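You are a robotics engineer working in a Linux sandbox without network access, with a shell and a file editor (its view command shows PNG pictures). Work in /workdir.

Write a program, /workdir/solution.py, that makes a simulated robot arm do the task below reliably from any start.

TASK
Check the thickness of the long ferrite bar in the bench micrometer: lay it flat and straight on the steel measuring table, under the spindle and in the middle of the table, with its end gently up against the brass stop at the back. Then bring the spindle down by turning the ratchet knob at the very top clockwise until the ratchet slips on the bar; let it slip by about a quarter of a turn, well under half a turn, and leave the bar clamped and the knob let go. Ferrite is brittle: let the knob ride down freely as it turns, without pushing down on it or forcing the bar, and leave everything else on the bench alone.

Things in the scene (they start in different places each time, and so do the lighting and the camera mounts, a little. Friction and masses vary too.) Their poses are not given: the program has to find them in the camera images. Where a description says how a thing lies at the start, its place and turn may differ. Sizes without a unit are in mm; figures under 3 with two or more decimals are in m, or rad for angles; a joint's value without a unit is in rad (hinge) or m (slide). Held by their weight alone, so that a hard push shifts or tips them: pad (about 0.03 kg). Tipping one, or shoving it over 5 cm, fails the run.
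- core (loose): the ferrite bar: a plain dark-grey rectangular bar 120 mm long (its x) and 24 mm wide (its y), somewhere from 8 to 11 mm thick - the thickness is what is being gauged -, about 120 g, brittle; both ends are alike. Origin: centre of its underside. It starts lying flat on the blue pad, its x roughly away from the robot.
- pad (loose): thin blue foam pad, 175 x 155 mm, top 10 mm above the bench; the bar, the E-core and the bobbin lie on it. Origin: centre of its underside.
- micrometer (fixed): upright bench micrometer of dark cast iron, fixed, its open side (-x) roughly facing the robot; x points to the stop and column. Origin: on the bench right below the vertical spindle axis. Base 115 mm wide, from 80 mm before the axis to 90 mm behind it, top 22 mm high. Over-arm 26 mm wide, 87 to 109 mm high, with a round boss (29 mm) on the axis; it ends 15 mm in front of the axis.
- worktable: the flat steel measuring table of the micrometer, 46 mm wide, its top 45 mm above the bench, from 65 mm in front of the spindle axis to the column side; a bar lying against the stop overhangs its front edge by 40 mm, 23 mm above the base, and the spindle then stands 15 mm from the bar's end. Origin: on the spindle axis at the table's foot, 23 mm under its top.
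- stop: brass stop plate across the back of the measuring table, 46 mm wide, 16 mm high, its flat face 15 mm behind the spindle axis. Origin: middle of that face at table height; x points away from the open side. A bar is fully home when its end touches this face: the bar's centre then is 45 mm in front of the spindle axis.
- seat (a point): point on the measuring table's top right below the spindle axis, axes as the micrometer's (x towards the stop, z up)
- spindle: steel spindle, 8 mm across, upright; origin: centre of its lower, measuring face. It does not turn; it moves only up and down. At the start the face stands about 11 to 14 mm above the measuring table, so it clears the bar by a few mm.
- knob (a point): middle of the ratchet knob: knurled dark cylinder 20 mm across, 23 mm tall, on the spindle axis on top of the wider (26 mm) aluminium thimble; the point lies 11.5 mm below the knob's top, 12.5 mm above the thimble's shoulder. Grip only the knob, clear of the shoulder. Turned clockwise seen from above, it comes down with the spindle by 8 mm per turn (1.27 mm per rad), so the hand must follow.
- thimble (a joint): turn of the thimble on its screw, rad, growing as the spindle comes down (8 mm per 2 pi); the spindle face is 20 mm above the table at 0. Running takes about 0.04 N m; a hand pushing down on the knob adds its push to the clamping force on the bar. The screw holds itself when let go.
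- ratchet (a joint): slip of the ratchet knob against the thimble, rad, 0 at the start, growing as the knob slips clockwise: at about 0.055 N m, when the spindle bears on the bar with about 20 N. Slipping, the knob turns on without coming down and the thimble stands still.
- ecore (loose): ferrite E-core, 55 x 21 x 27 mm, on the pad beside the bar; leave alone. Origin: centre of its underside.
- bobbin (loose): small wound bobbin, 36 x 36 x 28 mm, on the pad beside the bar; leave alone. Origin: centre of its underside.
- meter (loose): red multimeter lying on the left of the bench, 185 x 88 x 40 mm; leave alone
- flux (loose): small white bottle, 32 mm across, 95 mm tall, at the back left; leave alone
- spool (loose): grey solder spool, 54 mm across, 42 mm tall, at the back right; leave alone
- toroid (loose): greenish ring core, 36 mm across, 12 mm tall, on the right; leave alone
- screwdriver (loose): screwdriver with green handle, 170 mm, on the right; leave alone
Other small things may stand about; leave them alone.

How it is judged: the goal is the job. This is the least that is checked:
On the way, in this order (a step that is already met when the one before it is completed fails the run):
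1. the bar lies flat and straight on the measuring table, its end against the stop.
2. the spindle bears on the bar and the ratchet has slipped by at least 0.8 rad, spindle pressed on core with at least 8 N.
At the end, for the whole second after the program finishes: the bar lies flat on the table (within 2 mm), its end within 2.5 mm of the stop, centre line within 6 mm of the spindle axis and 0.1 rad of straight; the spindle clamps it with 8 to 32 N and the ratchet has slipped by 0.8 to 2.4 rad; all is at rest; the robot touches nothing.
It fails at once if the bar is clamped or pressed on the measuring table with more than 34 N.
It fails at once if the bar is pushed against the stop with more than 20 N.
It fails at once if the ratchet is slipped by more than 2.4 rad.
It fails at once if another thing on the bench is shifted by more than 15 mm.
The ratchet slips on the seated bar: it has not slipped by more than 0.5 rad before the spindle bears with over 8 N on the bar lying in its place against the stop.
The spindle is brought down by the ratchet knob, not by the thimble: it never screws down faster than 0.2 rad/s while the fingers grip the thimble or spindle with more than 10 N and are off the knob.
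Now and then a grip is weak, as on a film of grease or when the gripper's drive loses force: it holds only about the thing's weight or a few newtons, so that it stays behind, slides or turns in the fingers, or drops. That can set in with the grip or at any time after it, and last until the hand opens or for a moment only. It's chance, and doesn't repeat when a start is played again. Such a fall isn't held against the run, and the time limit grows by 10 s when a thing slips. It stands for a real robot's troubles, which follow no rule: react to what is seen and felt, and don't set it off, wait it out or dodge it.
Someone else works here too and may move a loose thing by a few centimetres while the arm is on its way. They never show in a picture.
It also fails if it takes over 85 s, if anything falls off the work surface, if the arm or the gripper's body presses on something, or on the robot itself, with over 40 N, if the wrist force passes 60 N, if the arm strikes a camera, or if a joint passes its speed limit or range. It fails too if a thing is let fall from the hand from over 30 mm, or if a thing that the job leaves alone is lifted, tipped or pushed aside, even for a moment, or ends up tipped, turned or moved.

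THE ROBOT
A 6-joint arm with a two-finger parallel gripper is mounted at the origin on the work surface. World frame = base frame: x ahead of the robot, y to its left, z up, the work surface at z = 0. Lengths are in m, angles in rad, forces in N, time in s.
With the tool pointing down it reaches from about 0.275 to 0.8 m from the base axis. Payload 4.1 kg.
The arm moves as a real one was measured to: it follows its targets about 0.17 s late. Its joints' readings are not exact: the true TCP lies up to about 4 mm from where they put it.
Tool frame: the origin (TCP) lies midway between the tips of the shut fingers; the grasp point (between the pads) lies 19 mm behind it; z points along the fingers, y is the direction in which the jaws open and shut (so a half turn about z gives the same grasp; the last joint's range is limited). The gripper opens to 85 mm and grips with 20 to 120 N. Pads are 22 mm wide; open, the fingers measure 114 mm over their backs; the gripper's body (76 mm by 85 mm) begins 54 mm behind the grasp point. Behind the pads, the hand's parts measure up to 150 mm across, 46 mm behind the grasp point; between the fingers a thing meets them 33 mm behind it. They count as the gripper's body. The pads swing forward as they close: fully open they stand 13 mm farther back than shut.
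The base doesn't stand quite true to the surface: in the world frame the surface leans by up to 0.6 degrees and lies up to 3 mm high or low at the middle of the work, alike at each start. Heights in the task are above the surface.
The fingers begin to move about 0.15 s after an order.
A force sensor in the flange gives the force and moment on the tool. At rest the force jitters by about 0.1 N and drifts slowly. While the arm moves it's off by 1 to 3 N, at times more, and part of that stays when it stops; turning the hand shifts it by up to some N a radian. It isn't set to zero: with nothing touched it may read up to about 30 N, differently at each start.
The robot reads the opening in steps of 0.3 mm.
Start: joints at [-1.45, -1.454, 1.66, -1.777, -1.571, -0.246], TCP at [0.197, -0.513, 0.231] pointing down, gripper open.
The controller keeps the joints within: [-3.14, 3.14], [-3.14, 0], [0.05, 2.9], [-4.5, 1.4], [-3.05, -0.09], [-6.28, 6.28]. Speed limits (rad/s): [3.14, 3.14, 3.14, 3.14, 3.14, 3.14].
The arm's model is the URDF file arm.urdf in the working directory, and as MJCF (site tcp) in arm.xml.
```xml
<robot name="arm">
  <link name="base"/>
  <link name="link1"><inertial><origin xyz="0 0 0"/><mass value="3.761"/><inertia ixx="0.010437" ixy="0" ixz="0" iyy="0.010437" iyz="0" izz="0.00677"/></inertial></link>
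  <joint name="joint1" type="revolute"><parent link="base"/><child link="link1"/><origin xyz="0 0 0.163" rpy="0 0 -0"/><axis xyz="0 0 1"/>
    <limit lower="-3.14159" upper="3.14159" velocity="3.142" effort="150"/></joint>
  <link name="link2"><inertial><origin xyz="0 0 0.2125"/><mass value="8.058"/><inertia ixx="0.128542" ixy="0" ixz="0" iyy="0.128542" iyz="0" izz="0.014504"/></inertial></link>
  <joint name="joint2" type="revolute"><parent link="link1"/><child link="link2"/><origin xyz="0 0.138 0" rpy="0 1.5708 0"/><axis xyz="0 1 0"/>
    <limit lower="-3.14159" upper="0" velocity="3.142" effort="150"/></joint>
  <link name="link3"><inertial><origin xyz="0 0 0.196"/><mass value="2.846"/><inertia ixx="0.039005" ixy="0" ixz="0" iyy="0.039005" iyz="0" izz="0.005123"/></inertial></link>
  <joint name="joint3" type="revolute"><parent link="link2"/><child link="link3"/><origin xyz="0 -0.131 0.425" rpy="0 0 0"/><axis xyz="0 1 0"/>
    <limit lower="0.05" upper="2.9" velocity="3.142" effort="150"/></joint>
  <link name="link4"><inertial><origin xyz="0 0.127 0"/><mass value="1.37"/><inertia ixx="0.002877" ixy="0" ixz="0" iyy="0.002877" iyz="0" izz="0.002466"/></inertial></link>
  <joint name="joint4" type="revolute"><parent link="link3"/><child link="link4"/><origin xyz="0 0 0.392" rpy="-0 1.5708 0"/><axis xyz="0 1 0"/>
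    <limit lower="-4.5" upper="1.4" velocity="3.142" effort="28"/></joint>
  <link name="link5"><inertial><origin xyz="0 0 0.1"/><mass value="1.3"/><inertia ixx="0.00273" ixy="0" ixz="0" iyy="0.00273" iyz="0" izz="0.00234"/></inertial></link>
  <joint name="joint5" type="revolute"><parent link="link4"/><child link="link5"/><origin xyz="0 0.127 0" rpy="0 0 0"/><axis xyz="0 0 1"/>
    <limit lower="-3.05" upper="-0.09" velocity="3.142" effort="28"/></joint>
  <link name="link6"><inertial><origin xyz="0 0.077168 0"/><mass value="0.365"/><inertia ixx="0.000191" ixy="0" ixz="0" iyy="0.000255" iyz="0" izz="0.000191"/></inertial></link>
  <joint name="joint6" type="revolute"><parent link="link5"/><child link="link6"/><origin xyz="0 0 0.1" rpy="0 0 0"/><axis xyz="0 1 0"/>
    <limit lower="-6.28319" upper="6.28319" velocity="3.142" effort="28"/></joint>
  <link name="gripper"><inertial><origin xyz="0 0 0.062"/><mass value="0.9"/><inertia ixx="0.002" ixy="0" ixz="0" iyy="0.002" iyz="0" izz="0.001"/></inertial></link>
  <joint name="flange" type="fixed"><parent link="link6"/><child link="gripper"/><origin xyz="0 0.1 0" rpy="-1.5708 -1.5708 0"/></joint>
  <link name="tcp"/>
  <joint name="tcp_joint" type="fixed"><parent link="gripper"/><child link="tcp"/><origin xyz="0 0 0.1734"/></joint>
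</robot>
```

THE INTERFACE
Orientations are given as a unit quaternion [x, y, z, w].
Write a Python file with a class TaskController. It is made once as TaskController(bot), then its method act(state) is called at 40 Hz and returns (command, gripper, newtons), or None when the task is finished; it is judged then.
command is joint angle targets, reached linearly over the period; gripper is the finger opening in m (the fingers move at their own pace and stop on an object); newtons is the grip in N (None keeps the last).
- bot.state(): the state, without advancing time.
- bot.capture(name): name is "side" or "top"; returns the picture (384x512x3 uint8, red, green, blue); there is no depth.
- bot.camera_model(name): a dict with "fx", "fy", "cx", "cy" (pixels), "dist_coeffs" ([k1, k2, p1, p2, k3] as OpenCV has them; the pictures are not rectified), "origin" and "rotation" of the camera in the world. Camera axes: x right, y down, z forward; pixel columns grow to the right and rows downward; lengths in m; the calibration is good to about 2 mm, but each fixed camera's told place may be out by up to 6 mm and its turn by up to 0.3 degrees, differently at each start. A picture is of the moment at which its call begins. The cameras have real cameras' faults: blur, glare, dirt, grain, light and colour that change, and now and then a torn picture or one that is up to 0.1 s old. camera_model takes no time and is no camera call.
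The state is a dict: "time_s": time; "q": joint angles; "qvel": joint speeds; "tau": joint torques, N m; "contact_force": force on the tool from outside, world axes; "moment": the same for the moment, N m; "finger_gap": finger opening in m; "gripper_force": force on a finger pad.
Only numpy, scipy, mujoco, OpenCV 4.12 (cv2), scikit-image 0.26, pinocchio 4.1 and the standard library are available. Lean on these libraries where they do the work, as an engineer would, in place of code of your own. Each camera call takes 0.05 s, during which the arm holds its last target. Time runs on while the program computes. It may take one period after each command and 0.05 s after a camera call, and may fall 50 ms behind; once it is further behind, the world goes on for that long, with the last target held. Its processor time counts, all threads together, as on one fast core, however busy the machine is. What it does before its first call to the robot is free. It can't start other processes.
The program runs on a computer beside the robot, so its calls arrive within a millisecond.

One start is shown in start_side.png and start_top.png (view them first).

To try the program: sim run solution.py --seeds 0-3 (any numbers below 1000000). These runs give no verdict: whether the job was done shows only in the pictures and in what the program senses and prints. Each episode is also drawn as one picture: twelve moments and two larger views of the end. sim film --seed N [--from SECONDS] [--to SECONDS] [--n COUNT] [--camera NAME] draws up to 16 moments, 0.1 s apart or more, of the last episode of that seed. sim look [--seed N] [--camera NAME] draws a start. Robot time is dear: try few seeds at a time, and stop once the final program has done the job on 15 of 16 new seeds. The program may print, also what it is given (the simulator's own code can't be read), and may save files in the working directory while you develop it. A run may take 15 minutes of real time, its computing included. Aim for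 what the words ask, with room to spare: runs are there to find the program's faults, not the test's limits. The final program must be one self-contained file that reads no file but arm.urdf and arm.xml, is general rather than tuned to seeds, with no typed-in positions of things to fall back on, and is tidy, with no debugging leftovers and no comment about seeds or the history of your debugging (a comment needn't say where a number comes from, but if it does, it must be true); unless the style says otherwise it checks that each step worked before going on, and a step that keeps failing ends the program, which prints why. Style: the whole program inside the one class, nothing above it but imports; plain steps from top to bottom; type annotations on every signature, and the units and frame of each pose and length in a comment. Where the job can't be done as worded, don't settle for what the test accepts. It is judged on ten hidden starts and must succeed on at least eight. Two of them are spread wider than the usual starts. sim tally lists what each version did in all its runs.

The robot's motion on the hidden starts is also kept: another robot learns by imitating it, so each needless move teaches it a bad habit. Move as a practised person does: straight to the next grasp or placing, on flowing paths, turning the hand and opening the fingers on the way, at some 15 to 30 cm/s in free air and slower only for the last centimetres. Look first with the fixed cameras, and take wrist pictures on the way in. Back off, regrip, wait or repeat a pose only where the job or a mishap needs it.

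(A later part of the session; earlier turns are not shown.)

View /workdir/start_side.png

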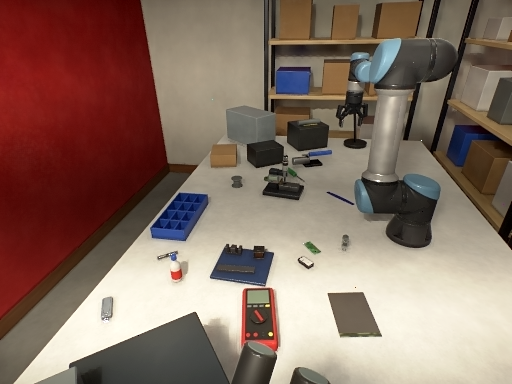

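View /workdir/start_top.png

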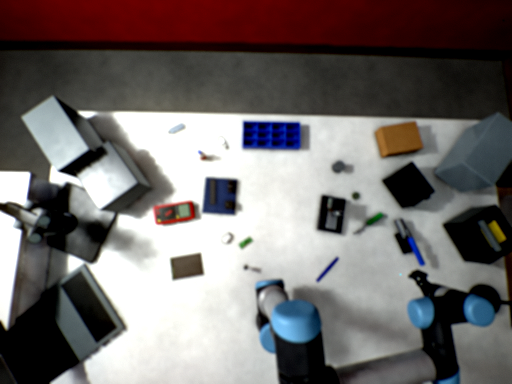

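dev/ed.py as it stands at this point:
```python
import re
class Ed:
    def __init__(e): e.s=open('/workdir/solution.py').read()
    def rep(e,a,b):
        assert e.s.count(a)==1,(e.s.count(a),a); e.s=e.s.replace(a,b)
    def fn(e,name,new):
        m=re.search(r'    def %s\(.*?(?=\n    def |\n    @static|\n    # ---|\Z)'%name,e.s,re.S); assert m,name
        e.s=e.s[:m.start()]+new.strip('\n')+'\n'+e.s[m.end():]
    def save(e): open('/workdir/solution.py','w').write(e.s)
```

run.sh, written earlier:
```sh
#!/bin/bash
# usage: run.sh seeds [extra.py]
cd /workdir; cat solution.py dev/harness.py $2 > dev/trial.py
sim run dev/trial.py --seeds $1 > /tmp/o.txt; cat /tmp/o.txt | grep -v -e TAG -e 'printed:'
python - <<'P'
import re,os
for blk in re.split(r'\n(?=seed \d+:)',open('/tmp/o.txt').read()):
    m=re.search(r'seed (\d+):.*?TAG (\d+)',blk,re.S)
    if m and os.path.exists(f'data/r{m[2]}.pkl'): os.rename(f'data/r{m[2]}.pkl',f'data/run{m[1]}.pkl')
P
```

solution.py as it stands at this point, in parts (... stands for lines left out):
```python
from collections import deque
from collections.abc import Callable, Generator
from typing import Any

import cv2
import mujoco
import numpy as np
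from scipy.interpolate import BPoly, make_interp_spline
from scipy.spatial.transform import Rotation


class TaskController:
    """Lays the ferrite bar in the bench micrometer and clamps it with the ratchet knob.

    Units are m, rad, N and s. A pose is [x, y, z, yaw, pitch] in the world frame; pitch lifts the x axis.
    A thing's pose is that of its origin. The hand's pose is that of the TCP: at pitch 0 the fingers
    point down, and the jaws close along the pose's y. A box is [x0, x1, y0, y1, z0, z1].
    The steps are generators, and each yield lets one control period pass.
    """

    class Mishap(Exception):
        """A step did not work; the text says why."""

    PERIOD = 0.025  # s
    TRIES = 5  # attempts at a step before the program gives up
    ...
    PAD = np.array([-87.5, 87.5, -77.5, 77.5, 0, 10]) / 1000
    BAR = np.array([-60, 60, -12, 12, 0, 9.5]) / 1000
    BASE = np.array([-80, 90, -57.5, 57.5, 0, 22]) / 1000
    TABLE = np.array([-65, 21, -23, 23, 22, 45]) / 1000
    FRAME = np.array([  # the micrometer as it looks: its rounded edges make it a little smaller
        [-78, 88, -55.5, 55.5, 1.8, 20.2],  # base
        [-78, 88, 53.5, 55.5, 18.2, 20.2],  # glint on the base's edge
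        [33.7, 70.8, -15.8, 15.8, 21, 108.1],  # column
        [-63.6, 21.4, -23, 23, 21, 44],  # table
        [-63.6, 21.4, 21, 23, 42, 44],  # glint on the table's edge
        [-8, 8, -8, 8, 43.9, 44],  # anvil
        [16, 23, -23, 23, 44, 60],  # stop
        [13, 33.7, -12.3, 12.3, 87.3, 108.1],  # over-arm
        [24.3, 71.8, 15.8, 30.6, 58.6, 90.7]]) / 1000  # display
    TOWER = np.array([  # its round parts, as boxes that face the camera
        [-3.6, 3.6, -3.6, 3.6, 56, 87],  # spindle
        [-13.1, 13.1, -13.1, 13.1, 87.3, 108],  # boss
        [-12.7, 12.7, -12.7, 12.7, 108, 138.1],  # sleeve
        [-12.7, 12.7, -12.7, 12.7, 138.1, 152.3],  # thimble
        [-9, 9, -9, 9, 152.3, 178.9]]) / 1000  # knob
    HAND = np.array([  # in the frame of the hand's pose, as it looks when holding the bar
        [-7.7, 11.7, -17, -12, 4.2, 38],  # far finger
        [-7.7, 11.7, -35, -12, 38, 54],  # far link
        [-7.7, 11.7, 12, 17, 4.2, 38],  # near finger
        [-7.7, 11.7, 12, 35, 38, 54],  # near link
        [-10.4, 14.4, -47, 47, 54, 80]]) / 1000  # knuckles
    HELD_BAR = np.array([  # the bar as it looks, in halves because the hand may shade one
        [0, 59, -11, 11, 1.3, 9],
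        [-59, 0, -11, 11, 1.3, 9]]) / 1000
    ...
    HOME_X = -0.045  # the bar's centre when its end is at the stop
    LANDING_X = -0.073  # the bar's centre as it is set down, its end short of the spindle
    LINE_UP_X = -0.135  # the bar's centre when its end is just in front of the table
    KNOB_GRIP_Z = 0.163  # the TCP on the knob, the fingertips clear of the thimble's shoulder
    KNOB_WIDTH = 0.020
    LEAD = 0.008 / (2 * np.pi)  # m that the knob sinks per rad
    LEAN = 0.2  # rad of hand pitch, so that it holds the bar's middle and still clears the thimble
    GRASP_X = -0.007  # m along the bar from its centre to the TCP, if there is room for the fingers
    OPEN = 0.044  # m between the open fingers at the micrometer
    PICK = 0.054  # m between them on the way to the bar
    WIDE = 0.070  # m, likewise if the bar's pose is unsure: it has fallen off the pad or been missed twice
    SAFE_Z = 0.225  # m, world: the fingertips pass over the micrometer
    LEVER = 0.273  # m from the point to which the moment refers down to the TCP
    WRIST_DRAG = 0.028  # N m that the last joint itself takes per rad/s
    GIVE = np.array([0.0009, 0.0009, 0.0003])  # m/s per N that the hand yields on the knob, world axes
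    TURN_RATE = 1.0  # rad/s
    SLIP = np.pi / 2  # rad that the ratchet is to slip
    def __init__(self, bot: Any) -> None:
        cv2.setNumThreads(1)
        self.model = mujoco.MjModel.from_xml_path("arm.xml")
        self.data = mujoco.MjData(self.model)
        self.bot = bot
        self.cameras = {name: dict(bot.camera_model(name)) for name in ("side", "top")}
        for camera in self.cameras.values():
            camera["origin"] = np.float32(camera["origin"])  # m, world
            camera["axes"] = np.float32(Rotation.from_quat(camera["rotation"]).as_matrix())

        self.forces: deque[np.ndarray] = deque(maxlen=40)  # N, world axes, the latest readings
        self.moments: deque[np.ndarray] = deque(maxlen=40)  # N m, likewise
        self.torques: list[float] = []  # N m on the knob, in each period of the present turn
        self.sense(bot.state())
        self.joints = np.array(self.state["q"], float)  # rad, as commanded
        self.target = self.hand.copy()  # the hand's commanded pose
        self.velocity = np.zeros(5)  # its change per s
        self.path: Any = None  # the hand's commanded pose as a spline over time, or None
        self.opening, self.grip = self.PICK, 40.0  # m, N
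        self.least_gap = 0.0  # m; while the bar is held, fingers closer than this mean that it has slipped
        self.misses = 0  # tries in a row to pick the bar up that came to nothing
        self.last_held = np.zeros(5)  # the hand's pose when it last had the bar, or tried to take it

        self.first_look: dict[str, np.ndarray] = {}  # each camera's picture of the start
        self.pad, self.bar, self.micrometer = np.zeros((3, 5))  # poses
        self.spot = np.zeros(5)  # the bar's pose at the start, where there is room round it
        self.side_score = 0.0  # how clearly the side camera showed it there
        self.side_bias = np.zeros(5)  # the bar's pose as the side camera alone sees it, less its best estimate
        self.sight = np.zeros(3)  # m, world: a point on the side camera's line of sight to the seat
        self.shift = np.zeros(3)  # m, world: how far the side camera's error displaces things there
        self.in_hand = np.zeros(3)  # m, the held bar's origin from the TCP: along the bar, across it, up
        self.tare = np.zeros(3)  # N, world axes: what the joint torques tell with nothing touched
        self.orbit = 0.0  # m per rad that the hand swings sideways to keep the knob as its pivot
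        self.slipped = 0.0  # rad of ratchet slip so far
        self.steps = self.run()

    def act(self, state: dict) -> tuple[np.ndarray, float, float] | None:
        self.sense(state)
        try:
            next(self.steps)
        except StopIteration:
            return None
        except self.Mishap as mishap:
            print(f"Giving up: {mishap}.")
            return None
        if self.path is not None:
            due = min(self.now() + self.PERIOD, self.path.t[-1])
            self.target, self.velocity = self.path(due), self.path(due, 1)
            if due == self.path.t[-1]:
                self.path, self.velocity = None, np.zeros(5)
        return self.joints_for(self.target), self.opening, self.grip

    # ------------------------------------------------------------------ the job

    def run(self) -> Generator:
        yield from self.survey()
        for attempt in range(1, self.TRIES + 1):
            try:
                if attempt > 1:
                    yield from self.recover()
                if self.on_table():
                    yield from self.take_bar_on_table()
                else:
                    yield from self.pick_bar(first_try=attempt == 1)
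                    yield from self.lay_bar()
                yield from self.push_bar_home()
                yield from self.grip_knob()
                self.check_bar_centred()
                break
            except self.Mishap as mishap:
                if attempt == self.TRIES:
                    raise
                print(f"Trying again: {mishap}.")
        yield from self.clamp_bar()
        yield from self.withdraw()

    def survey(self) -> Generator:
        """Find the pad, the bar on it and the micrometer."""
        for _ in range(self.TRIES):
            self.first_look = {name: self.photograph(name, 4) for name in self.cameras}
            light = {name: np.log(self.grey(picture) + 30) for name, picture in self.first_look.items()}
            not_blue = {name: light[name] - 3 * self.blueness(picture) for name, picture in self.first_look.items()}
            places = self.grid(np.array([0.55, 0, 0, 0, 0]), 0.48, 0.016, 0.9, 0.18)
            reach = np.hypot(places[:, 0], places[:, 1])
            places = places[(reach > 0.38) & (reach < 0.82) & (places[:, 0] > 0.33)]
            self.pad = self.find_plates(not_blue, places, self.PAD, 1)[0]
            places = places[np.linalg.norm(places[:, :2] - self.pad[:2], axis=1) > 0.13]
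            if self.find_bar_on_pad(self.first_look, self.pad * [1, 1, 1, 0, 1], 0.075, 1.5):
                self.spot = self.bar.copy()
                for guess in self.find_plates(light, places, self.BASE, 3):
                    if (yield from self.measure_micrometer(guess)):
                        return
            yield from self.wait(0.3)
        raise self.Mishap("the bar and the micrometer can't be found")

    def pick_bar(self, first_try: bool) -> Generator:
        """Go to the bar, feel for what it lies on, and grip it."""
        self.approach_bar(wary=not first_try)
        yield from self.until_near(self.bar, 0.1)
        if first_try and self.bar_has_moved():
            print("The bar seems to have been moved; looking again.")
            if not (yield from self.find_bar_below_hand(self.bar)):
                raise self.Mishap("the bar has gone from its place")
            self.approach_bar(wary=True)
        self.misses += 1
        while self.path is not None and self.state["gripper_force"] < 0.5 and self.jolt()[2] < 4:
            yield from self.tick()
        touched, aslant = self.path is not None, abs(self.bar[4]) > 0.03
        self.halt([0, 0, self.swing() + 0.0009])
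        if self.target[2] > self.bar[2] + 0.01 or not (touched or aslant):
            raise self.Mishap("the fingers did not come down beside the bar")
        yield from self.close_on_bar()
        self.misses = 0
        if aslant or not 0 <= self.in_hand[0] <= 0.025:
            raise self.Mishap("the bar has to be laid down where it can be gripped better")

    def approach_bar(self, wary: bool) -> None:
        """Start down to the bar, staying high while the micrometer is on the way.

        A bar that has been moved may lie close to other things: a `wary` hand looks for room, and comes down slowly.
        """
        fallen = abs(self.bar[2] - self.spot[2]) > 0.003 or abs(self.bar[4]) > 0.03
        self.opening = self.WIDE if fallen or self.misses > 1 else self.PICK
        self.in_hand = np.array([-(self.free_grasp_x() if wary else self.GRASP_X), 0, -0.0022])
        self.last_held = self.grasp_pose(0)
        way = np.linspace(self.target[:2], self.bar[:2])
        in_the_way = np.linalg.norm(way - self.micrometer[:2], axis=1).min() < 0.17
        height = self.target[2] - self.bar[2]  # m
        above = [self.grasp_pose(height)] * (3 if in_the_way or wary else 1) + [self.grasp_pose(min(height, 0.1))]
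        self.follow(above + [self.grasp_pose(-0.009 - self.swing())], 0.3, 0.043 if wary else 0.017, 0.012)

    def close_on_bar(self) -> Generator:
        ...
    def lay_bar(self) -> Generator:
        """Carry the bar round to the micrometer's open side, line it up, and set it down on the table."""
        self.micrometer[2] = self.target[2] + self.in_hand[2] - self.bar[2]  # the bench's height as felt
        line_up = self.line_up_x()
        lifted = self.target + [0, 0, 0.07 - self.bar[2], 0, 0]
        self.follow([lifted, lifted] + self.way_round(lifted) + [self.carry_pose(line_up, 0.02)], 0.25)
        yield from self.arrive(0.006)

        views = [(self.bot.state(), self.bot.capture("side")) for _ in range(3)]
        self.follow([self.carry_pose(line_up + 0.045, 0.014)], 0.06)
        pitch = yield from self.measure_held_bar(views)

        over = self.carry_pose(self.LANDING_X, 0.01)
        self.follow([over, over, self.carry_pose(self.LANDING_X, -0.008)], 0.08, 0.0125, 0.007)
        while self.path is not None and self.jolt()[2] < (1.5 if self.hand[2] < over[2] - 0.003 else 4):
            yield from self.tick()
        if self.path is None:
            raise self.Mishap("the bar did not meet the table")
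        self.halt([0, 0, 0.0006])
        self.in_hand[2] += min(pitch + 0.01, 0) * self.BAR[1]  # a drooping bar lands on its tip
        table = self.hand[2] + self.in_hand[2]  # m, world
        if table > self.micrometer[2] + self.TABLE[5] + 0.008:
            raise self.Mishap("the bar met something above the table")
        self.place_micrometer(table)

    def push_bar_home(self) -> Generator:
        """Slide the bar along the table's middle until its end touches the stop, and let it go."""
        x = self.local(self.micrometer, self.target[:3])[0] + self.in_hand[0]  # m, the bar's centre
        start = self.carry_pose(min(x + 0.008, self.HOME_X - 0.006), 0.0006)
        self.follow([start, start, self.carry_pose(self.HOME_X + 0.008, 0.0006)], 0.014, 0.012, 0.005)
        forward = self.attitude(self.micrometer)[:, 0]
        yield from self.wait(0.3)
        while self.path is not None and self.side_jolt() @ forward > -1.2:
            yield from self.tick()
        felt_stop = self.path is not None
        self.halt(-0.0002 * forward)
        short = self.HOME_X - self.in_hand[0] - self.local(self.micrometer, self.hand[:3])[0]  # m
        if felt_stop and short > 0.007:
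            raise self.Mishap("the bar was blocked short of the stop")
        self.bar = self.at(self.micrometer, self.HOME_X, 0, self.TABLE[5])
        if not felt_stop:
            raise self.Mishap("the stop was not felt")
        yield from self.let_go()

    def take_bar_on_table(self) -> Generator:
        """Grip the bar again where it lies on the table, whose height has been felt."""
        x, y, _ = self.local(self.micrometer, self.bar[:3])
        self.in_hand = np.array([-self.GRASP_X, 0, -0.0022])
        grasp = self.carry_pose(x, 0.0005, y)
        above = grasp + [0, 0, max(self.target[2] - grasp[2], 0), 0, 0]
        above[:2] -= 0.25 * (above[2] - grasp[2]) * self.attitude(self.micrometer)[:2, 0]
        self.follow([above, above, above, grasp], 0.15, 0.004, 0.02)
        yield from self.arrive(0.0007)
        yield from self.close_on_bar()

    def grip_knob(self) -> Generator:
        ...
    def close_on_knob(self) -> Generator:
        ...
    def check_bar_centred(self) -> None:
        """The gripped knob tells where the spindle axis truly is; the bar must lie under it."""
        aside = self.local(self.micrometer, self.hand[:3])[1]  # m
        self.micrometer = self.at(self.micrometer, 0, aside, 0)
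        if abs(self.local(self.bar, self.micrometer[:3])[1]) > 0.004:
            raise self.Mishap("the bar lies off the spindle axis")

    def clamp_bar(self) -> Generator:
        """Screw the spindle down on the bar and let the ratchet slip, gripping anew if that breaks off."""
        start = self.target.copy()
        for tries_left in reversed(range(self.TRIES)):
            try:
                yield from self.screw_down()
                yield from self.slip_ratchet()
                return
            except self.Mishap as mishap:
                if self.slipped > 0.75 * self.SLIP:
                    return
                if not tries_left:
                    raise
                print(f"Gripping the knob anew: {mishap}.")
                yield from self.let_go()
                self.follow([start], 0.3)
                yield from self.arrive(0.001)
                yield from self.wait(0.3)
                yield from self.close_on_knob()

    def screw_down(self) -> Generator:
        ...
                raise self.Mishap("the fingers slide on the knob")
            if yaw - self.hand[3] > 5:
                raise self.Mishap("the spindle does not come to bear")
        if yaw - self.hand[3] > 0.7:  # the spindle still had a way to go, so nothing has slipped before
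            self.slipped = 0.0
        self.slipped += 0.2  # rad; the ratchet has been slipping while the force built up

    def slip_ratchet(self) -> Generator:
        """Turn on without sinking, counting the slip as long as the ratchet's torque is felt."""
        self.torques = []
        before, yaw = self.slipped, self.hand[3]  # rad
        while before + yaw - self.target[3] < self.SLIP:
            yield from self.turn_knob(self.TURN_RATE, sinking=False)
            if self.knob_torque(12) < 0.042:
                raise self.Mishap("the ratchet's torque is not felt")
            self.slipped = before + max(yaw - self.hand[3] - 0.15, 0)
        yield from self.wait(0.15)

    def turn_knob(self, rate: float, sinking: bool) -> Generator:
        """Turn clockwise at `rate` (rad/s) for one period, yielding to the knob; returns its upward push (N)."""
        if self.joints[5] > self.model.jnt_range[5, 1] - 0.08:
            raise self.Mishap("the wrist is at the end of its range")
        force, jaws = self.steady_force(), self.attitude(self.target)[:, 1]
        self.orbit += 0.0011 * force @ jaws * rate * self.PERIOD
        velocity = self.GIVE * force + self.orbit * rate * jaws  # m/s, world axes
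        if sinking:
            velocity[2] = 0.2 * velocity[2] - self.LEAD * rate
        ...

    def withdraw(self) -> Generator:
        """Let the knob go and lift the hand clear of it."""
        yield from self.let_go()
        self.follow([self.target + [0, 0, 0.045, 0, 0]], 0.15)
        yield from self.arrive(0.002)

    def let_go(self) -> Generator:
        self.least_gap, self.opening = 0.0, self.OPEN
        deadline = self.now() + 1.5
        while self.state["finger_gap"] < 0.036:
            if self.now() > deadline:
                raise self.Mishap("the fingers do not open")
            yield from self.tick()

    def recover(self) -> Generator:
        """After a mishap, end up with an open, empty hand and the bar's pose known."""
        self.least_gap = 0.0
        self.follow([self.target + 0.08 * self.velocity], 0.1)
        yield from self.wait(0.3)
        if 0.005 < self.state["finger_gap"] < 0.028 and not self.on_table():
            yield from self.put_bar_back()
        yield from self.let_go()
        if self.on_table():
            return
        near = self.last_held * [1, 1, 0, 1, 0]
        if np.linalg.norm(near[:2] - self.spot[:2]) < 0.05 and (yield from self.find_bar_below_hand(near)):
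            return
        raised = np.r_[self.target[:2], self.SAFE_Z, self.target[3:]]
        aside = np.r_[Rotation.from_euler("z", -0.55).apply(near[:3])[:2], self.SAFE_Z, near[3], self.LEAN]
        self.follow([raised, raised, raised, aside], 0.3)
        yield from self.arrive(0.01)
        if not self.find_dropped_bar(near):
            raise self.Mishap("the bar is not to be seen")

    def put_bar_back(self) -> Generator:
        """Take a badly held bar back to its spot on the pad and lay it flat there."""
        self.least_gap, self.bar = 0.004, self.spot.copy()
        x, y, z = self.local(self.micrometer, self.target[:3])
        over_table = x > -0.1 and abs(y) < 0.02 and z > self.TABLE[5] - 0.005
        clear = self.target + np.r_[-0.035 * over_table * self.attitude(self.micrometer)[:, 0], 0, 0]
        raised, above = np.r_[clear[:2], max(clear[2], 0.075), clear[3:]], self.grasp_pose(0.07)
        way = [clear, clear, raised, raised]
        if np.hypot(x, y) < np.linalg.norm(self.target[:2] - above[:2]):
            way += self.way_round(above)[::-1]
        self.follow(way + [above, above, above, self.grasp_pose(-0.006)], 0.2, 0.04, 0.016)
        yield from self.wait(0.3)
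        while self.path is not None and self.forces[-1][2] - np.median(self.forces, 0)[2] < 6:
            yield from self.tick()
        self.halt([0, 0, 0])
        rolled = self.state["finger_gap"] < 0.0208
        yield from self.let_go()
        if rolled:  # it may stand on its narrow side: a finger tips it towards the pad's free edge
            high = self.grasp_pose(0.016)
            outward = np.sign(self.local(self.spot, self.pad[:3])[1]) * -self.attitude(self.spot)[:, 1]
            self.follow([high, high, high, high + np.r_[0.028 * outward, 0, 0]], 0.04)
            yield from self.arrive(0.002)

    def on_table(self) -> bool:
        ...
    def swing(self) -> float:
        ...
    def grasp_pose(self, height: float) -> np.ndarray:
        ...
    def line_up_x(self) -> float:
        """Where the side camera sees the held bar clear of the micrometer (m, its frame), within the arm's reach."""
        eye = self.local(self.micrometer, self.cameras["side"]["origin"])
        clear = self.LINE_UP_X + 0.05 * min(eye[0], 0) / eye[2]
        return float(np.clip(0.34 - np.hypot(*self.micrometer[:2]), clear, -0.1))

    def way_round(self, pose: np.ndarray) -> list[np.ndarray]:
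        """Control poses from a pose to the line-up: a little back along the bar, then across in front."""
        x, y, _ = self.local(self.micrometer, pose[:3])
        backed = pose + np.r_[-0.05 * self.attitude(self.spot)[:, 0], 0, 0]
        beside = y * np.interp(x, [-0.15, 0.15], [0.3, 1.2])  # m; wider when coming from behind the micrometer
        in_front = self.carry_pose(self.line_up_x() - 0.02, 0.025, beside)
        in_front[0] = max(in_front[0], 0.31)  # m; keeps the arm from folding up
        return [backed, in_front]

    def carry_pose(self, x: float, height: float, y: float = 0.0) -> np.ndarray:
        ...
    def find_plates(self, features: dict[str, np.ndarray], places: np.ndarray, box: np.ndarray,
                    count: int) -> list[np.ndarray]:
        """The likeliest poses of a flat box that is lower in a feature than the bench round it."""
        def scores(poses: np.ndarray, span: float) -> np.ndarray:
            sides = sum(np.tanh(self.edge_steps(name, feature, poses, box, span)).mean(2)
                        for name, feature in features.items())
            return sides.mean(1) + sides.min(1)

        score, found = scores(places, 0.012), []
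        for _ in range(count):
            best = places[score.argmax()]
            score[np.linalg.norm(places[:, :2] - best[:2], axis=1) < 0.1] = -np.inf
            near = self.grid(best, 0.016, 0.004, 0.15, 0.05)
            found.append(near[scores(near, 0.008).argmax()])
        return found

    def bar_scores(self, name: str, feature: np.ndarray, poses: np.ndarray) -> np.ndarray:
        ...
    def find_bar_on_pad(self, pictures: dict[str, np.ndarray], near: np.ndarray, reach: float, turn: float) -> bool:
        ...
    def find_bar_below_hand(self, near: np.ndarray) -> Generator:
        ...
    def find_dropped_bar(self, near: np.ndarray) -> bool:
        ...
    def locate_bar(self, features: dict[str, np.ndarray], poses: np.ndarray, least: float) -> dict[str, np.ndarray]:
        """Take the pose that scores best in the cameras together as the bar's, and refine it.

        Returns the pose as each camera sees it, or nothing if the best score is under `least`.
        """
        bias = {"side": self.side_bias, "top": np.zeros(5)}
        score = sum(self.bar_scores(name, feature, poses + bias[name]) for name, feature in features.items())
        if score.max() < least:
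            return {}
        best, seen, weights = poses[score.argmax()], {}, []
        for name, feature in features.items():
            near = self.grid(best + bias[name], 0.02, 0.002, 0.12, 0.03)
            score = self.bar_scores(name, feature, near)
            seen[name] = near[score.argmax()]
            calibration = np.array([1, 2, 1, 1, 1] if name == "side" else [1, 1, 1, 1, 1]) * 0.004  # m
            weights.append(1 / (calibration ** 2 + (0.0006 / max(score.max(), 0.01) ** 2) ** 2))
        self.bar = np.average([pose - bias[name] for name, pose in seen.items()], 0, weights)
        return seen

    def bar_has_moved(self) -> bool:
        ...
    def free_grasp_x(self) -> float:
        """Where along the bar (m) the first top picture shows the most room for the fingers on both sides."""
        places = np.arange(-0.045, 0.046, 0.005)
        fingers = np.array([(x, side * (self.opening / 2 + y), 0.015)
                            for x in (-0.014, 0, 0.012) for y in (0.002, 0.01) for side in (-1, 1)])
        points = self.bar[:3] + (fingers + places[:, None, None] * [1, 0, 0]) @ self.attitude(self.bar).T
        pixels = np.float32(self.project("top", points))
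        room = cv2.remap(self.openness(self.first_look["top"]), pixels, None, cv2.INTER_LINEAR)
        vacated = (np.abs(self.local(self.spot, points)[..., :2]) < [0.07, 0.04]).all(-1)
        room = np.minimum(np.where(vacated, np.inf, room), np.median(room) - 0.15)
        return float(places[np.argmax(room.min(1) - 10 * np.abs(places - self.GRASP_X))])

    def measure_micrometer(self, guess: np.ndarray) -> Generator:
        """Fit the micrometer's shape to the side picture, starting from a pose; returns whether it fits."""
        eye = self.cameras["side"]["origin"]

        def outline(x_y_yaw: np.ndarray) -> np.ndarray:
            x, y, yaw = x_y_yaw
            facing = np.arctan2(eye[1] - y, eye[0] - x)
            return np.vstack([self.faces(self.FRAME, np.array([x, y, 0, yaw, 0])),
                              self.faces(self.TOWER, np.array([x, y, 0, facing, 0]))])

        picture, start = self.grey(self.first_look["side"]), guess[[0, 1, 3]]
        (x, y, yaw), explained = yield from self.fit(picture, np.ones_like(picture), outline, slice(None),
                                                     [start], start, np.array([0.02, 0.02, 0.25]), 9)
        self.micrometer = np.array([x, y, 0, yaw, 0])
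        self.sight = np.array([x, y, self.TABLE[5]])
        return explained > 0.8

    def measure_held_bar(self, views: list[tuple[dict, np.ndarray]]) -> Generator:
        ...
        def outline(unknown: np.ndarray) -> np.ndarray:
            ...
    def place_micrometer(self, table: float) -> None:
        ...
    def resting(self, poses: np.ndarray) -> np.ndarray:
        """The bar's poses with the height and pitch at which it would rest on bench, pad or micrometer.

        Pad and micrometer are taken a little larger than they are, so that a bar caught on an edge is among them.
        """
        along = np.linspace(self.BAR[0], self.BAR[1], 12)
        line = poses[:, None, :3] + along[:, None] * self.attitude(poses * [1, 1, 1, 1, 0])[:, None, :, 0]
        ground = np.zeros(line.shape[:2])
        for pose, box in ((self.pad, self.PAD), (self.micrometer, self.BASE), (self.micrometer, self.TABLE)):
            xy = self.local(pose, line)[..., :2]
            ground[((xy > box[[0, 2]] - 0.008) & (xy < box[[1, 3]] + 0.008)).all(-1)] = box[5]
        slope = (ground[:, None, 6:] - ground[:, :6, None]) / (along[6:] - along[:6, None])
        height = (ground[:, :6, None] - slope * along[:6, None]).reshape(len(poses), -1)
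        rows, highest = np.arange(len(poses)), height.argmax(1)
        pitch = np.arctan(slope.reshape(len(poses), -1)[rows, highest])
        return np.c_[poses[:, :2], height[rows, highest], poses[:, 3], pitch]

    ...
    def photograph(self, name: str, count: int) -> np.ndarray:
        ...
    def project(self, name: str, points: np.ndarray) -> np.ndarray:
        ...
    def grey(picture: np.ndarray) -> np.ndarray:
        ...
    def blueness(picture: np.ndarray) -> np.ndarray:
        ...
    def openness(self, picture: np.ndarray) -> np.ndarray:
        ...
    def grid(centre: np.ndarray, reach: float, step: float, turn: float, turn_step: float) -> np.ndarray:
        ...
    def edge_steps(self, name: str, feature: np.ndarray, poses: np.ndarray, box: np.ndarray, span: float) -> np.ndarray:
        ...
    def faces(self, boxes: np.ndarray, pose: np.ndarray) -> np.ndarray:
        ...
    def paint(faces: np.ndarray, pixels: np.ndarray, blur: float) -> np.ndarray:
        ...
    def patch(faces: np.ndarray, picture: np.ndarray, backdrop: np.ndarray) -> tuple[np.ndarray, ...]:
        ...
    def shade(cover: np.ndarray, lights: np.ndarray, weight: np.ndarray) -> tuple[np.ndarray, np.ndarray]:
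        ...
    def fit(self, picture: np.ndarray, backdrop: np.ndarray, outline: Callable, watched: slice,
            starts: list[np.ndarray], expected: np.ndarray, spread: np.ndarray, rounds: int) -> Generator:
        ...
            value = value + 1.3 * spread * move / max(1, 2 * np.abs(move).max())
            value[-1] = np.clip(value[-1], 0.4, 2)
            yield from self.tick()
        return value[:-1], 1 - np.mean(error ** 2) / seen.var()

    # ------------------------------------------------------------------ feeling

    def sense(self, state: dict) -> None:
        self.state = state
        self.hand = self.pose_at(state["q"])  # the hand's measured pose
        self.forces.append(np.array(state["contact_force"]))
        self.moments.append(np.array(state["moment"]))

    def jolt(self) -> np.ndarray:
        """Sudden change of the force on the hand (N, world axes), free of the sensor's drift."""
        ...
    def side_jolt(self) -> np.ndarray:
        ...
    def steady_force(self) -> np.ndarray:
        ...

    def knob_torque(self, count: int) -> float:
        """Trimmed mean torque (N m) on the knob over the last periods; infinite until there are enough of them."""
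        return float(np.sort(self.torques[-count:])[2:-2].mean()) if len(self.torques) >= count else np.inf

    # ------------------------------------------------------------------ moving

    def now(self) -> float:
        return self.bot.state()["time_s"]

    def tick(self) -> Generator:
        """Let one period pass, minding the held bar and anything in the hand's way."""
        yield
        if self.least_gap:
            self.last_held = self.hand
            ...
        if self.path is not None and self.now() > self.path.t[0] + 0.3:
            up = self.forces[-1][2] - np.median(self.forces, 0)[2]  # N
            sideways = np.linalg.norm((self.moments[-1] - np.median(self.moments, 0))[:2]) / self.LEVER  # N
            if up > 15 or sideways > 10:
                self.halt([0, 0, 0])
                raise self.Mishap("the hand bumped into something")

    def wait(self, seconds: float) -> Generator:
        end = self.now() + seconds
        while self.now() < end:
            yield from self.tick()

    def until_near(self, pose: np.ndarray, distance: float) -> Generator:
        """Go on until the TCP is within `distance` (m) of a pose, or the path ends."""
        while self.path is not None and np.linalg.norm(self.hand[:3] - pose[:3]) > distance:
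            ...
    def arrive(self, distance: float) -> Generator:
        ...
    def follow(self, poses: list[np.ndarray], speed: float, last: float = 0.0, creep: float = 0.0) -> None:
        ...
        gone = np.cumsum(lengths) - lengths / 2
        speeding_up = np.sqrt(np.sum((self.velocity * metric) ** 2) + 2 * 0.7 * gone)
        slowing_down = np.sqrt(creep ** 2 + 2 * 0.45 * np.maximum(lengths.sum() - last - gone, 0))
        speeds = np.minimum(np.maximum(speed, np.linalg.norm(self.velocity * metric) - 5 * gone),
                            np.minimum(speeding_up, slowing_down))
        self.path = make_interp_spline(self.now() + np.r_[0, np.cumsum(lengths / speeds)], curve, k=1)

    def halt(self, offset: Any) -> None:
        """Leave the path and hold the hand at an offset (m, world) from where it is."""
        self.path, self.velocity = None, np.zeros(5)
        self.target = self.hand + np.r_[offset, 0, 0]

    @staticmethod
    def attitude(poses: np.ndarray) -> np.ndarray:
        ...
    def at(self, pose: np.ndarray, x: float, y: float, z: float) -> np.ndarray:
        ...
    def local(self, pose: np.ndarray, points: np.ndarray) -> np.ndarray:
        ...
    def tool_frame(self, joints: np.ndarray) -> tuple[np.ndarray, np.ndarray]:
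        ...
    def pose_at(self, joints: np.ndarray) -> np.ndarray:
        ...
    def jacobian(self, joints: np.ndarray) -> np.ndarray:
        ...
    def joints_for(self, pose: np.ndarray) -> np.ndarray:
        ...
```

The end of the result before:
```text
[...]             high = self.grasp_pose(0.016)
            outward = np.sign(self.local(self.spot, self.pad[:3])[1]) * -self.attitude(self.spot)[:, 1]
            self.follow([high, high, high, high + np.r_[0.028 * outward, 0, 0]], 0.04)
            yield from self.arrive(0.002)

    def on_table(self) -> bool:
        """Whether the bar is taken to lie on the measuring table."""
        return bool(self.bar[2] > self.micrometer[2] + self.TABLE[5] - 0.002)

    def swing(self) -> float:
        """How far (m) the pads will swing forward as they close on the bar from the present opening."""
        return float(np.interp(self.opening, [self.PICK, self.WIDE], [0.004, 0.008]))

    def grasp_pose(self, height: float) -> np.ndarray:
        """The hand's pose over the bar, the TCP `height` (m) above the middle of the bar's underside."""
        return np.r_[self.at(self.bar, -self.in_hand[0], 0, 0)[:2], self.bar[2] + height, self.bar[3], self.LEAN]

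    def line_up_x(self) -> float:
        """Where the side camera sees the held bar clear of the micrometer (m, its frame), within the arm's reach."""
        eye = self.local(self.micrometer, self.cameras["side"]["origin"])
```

```bash
cd /workdir && python - <<'P'
import sys; sys.path.insert(0,'dev')
from ed import Ed
e=Ed()
e.rep('''    The steps are generators, and each yield lets one control period pass.
''','''    Offsets added to a pose run along the world's axes; those given to `at` run along the pose's own.
    The steps are generators, and each yield lets one control period pass.
''')
e.fn('slip_ratchet','''
    def slip_ratchet(self) -> Generator:
        """Turn on without sinking, counting the slip as long as the ratchet's torque is felt."""
        self.torques = []
        before, yaw, height = self.slipped, self.hand[3], self.target[2]  # rad, rad, m (world)
        while before + yaw - self.target[3] < self.SLIP:
            yield from self.turn_knob(self.TURN_RATE, sinking=False)
            if self.target[2] < height - 0.0004:
                self.slipped = 0.0
                raise self.Mishap("the knob is still sinking")
            if self.knob_torque(12) < 0.042:
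                raise self.Mishap("the ratchet's torque is not felt")
            self.slipped = before + max(yaw - self.hand[3] - 0.15, 0)  # rad, less what is not yet confirmed
        yield from self.wait(0.15)
''')
e.rep('''    def act(self, state: dict) -> tuple[np.ndarray, float, float] | None:
''','''    def act(self, state: dict) -> tuple[np.ndarray, float, float] | None:
        """Advance the job by one period; returns joint angles (rad), opening (m) and grip (N), or None at the end."""
''')
e.rep('''    def run(self) -> Generator:
''','''    def run(self) -> Generator:
        """The whole job. After a mishap with the bar, it takes up again from wherever the bar then is."""
''')
e.rep('''            places = self.grid(np.array([0.55, 0, 0, 0, 0]), 0.48, 0.016, 0.9, 0.18)
            reach = np.hypot(places[:, 0], places[:, 1])
''','''            places = self.grid(np.array([0.55, 0, 0, 0, 0]), 0.48, 0.016, 0.9, 0.18)  # world: all the arm works on
            reach = np.hypot(places[:, 0], places[:, 1])  # m from the base axis
''')
e.rep('''        way = np.linspace(self.target[:2], self.bar[:2])
''','''        way = np.linspace(self.target[:2], self.bar[:2])  # m, world
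''')
e.rep("height = self.target[2] - self.bar[2]  # m\n","height = self.target[2] - self.bar[2]  # m above the bar\n")
e.rep("        self.halt([0, 0, self.swing() + 0.0009])\n","        self.halt([0, 0, self.swing() + 0.0009])  # the shut fingertips will just clear what they touched\n")
e.rep("  # the bench's height as felt\n        line_up = self.line_up_x()\n        lifted = self.target + [0, 0, 0.07 - self.bar[2], 0, 0]\n",
      "  # m, world: the bench as felt\n        line_up = self.line_up_x()  # m, micrometer's frame\n        lifted = self.target + [0, 0, 0.07 - self.bar[2], 0, 0]  # the bar 0.07 m over the bench\n")
e.rep("over = self.carry_pose(self.LANDING_X, 0.01)\n","over = self.carry_pose(self.LANDING_X, 0.01)  # from here the hand creeps down until it feels the table\n")
e.rep("        self.halt([0, 0, 0.0006])\n","        self.halt([0, 0, 0.0006])  # takes the load off the bar\n")
e.rep("+ self.in_hand[0]  # m, the bar's centre\n","+ self.in_hand[0]  # m, bar in micrometer's frame\n")
e.rep("self.local(self.micrometer, self.hand[:3])[0]  # m\n","self.local(self.micrometer, self.hand[:3])[0]  # m from the stop\n")
e.rep("        x, y, _ = self.local(self.micrometer, self.bar[:3])\n","        x, y, _ = self.local(self.micrometer, self.bar[:3])  # m, micrometer's frame\n")
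e.rep("self.attitude(self.micrometer)[:2, 0]\n","self.attitude(self.micrometer)[:2, 0]  # clear of the tower\n")
e.rep("aside = self.local(self.micrometer, self.hand[:3])[1]  # m\n","aside = self.local(self.micrometer, self.hand[:3])[1]  # m, micrometer's frame\n")
e.rep('''    def let_go(self) -> Generator:
''','''    def let_go(self) -> Generator:
        """Open the fingers, and go on once they are clear of what they held."""
''')
e.rep("        near = self.last_held * [1, 1, 0, 1, 0]\n","        near = self.last_held * [1, 1, 0, 1, 0]  # the pose on the bench below where the bar was lost\n")
e.rep("        self.follow([raised, raised, raised, aside], 0.3)\n","        self.follow([raised, raised, raised, aside], 0.3)  # out of the top camera's way\n")
e.rep("        x, y, z = self.local(self.micrometer, self.target[:3])\n","        x, y, z = self.local(self.micrometer, self.target[:3])  # m, micrometer's frame\n")
e.rep("        x, y, _ = self.local(self.micrometer, pose[:3])\n","        x, y, _ = self.local(self.micrometer, pose[:3])  # m, micrometer's frame\n")
e.rep('''        eye = self.local(self.micrometer, self.cameras["side"]["origin"])\n''','''        eye = self.local(self.micrometer, self.cameras["side"]["origin"])  # m, micrometer's frame\n''')
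e.rep("  # m; keeps the arm from folding up","  # m, world; keeps the arm from folding up")
e.rep('''        def scores(poses: np.ndarray, span: float) -> np.ndarray:
''','''        def scores(poses: np.ndarray, span: float) -> np.ndarray:
            """High where all four sides show an edge within `span` (m)."""
''')
e.rep("* 0.004  # m\n","* 0.004  # m of error\n")
e.rep("        places = np.arange(-0.045, 0.046, 0.005)\n","        places = np.arange(-0.045, 0.046, 0.005)  # m, bar's frame, as are the fingers' points\n")
e.rep("        vacated = (np","        known_free = (np"); e.rep("np.where(vacated,","np.where(known_free,")
e.rep('''        eye = self.cameras["side"]["origin"]

        def outline(x_y_yaw: np.ndarray) -> np.ndarray:
''','''        eye = self.cameras["side"]["origin"]  # m, world

        def outline(x_y_yaw: np.ndarray) -> np.ndarray:
            """The faces' corner pixels for the micrometer's place (m, world) and yaw (rad)."""
''')
e.rep("        along = np.linspace(self.BAR[0], self.BAR[1], 12)\n","        along = np.linspace(self.BAR[0], self.BAR[1], 12)  # m, bar's frame\n")
e.rep("        ground = np.zeros(line.shape[:2])\n","        ground = np.zeros(line.shape[:2])  # m above the bench under each point of the line\n")
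e.rep('''    def sense(self, state: dict) -> None:
''','''    def sense(self, state: dict) -> None:
        """Take in the robot's latest readings."""
''')
e.rep('''    def now(self) -> float:
''','''    def now(self) -> float:
        """The robot's time (s), which runs on while the program computes."""
''')
e.rep('''    def wait(self, seconds: float) -> Generator:
''','''    def wait(self, seconds: float) -> Generator:
        """Go on for a time."""
''')
e.rep("def halt(self, offset: Any)","def halt(self, offset: np.ndarray | list[float])")
e.rep("self.path: Any = None","self.path: BSpline | None = None")
e.rep("import BPoly, make_interp_spline","import BPoly, BSpline, make_interp_spline")
e.save()
P
awk 'length>120{print FILENAME": "FNR": "length}' solution.py; python -m pyflakes solution.py 2>&1 | head; python - <<'P'
import ast,re
src=open('/workdir/solution.py').read(); t=ast.parse(src)
print([type(n).__name__ for n in t.body])
for n in ast.walk(t):
    if isinstance(n,ast.FunctionDef):
        if n.returns is None or any(a.annotation is None and a.arg!='self' for a in n.args.args): print('unannotated',n.name)
        if not ast.get_docstring(n): print('no doc',n.name)
        if len(re.findall(r'\b%s\b'%n.name,src))<2: print('unused',n.name)
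for a in set(re.findall(r'self\.([a-zA-Z_]+)',src))|set(re.findall(r'^    ([A-Z_]+) =',src,re.M)):
    if len(re.findall(r'\b%s\b'%a,src))<2: print('once',a)
P
grep -n -i -e seed -e debug -e todo solution.py; dev/run.sh 102-103; python dev/summ.py 102 103
```

```text
['ImportFrom', 'ImportFrom', 'ImportFrom', 'Import', 'Import', 'Import', 'ImportFrom', 'ImportFrom', 'ClassDef']
no doc __init__
unused __init__
unused act
seed 102: ran (47.91 s, 0.31 s of it while the program computed)
  peaks (forces smoothed over 0.04 s; joint_speed as a share of its limit): {'wrist_N': 10.58, 'joint_speed': 0.32}
    Trying again: the bar slipped in the fingers.
    Trying again: the bar sits badly in the hand.
seed 103: ran (21.75 s, 0.25 s of it while the program computed)
  peaks (forces smoothed over 0.04 s; joint_speed as a share of its limit): {'wrist_N': 6.12, 'joint_speed': 0.32}
seed 102 drawn, picture: /workdir/pics/film_67_102.png
seed 103 drawn, picture: /workdir/pics/film_67_103.png
2 run
 102 padz   4.2 pk  7.9 | land dz  2.5 pk 5.3 slideFz  0.1 stop  4.2 short  0.2 s -1.9 sag  0.4 | knob dy  0.7 axis-vision [-0.9  0.9] knee 3.63 slip 1.58 run 0.037 slipT 0.060 Fz 3.2 T 46.5
 103 padz   6.0 pk  8.6 | land dz -1.9 pk 5.6 slideFz  0.1 stop  3.0 short  0.4 s  5.5 sag  0.4 | knob dy -0.1 axis-vision [-1.1  0.1] knee 2.35 slip 1.58 run 0.041 slipT 0.058 Fz 2.7 T 20.4
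```

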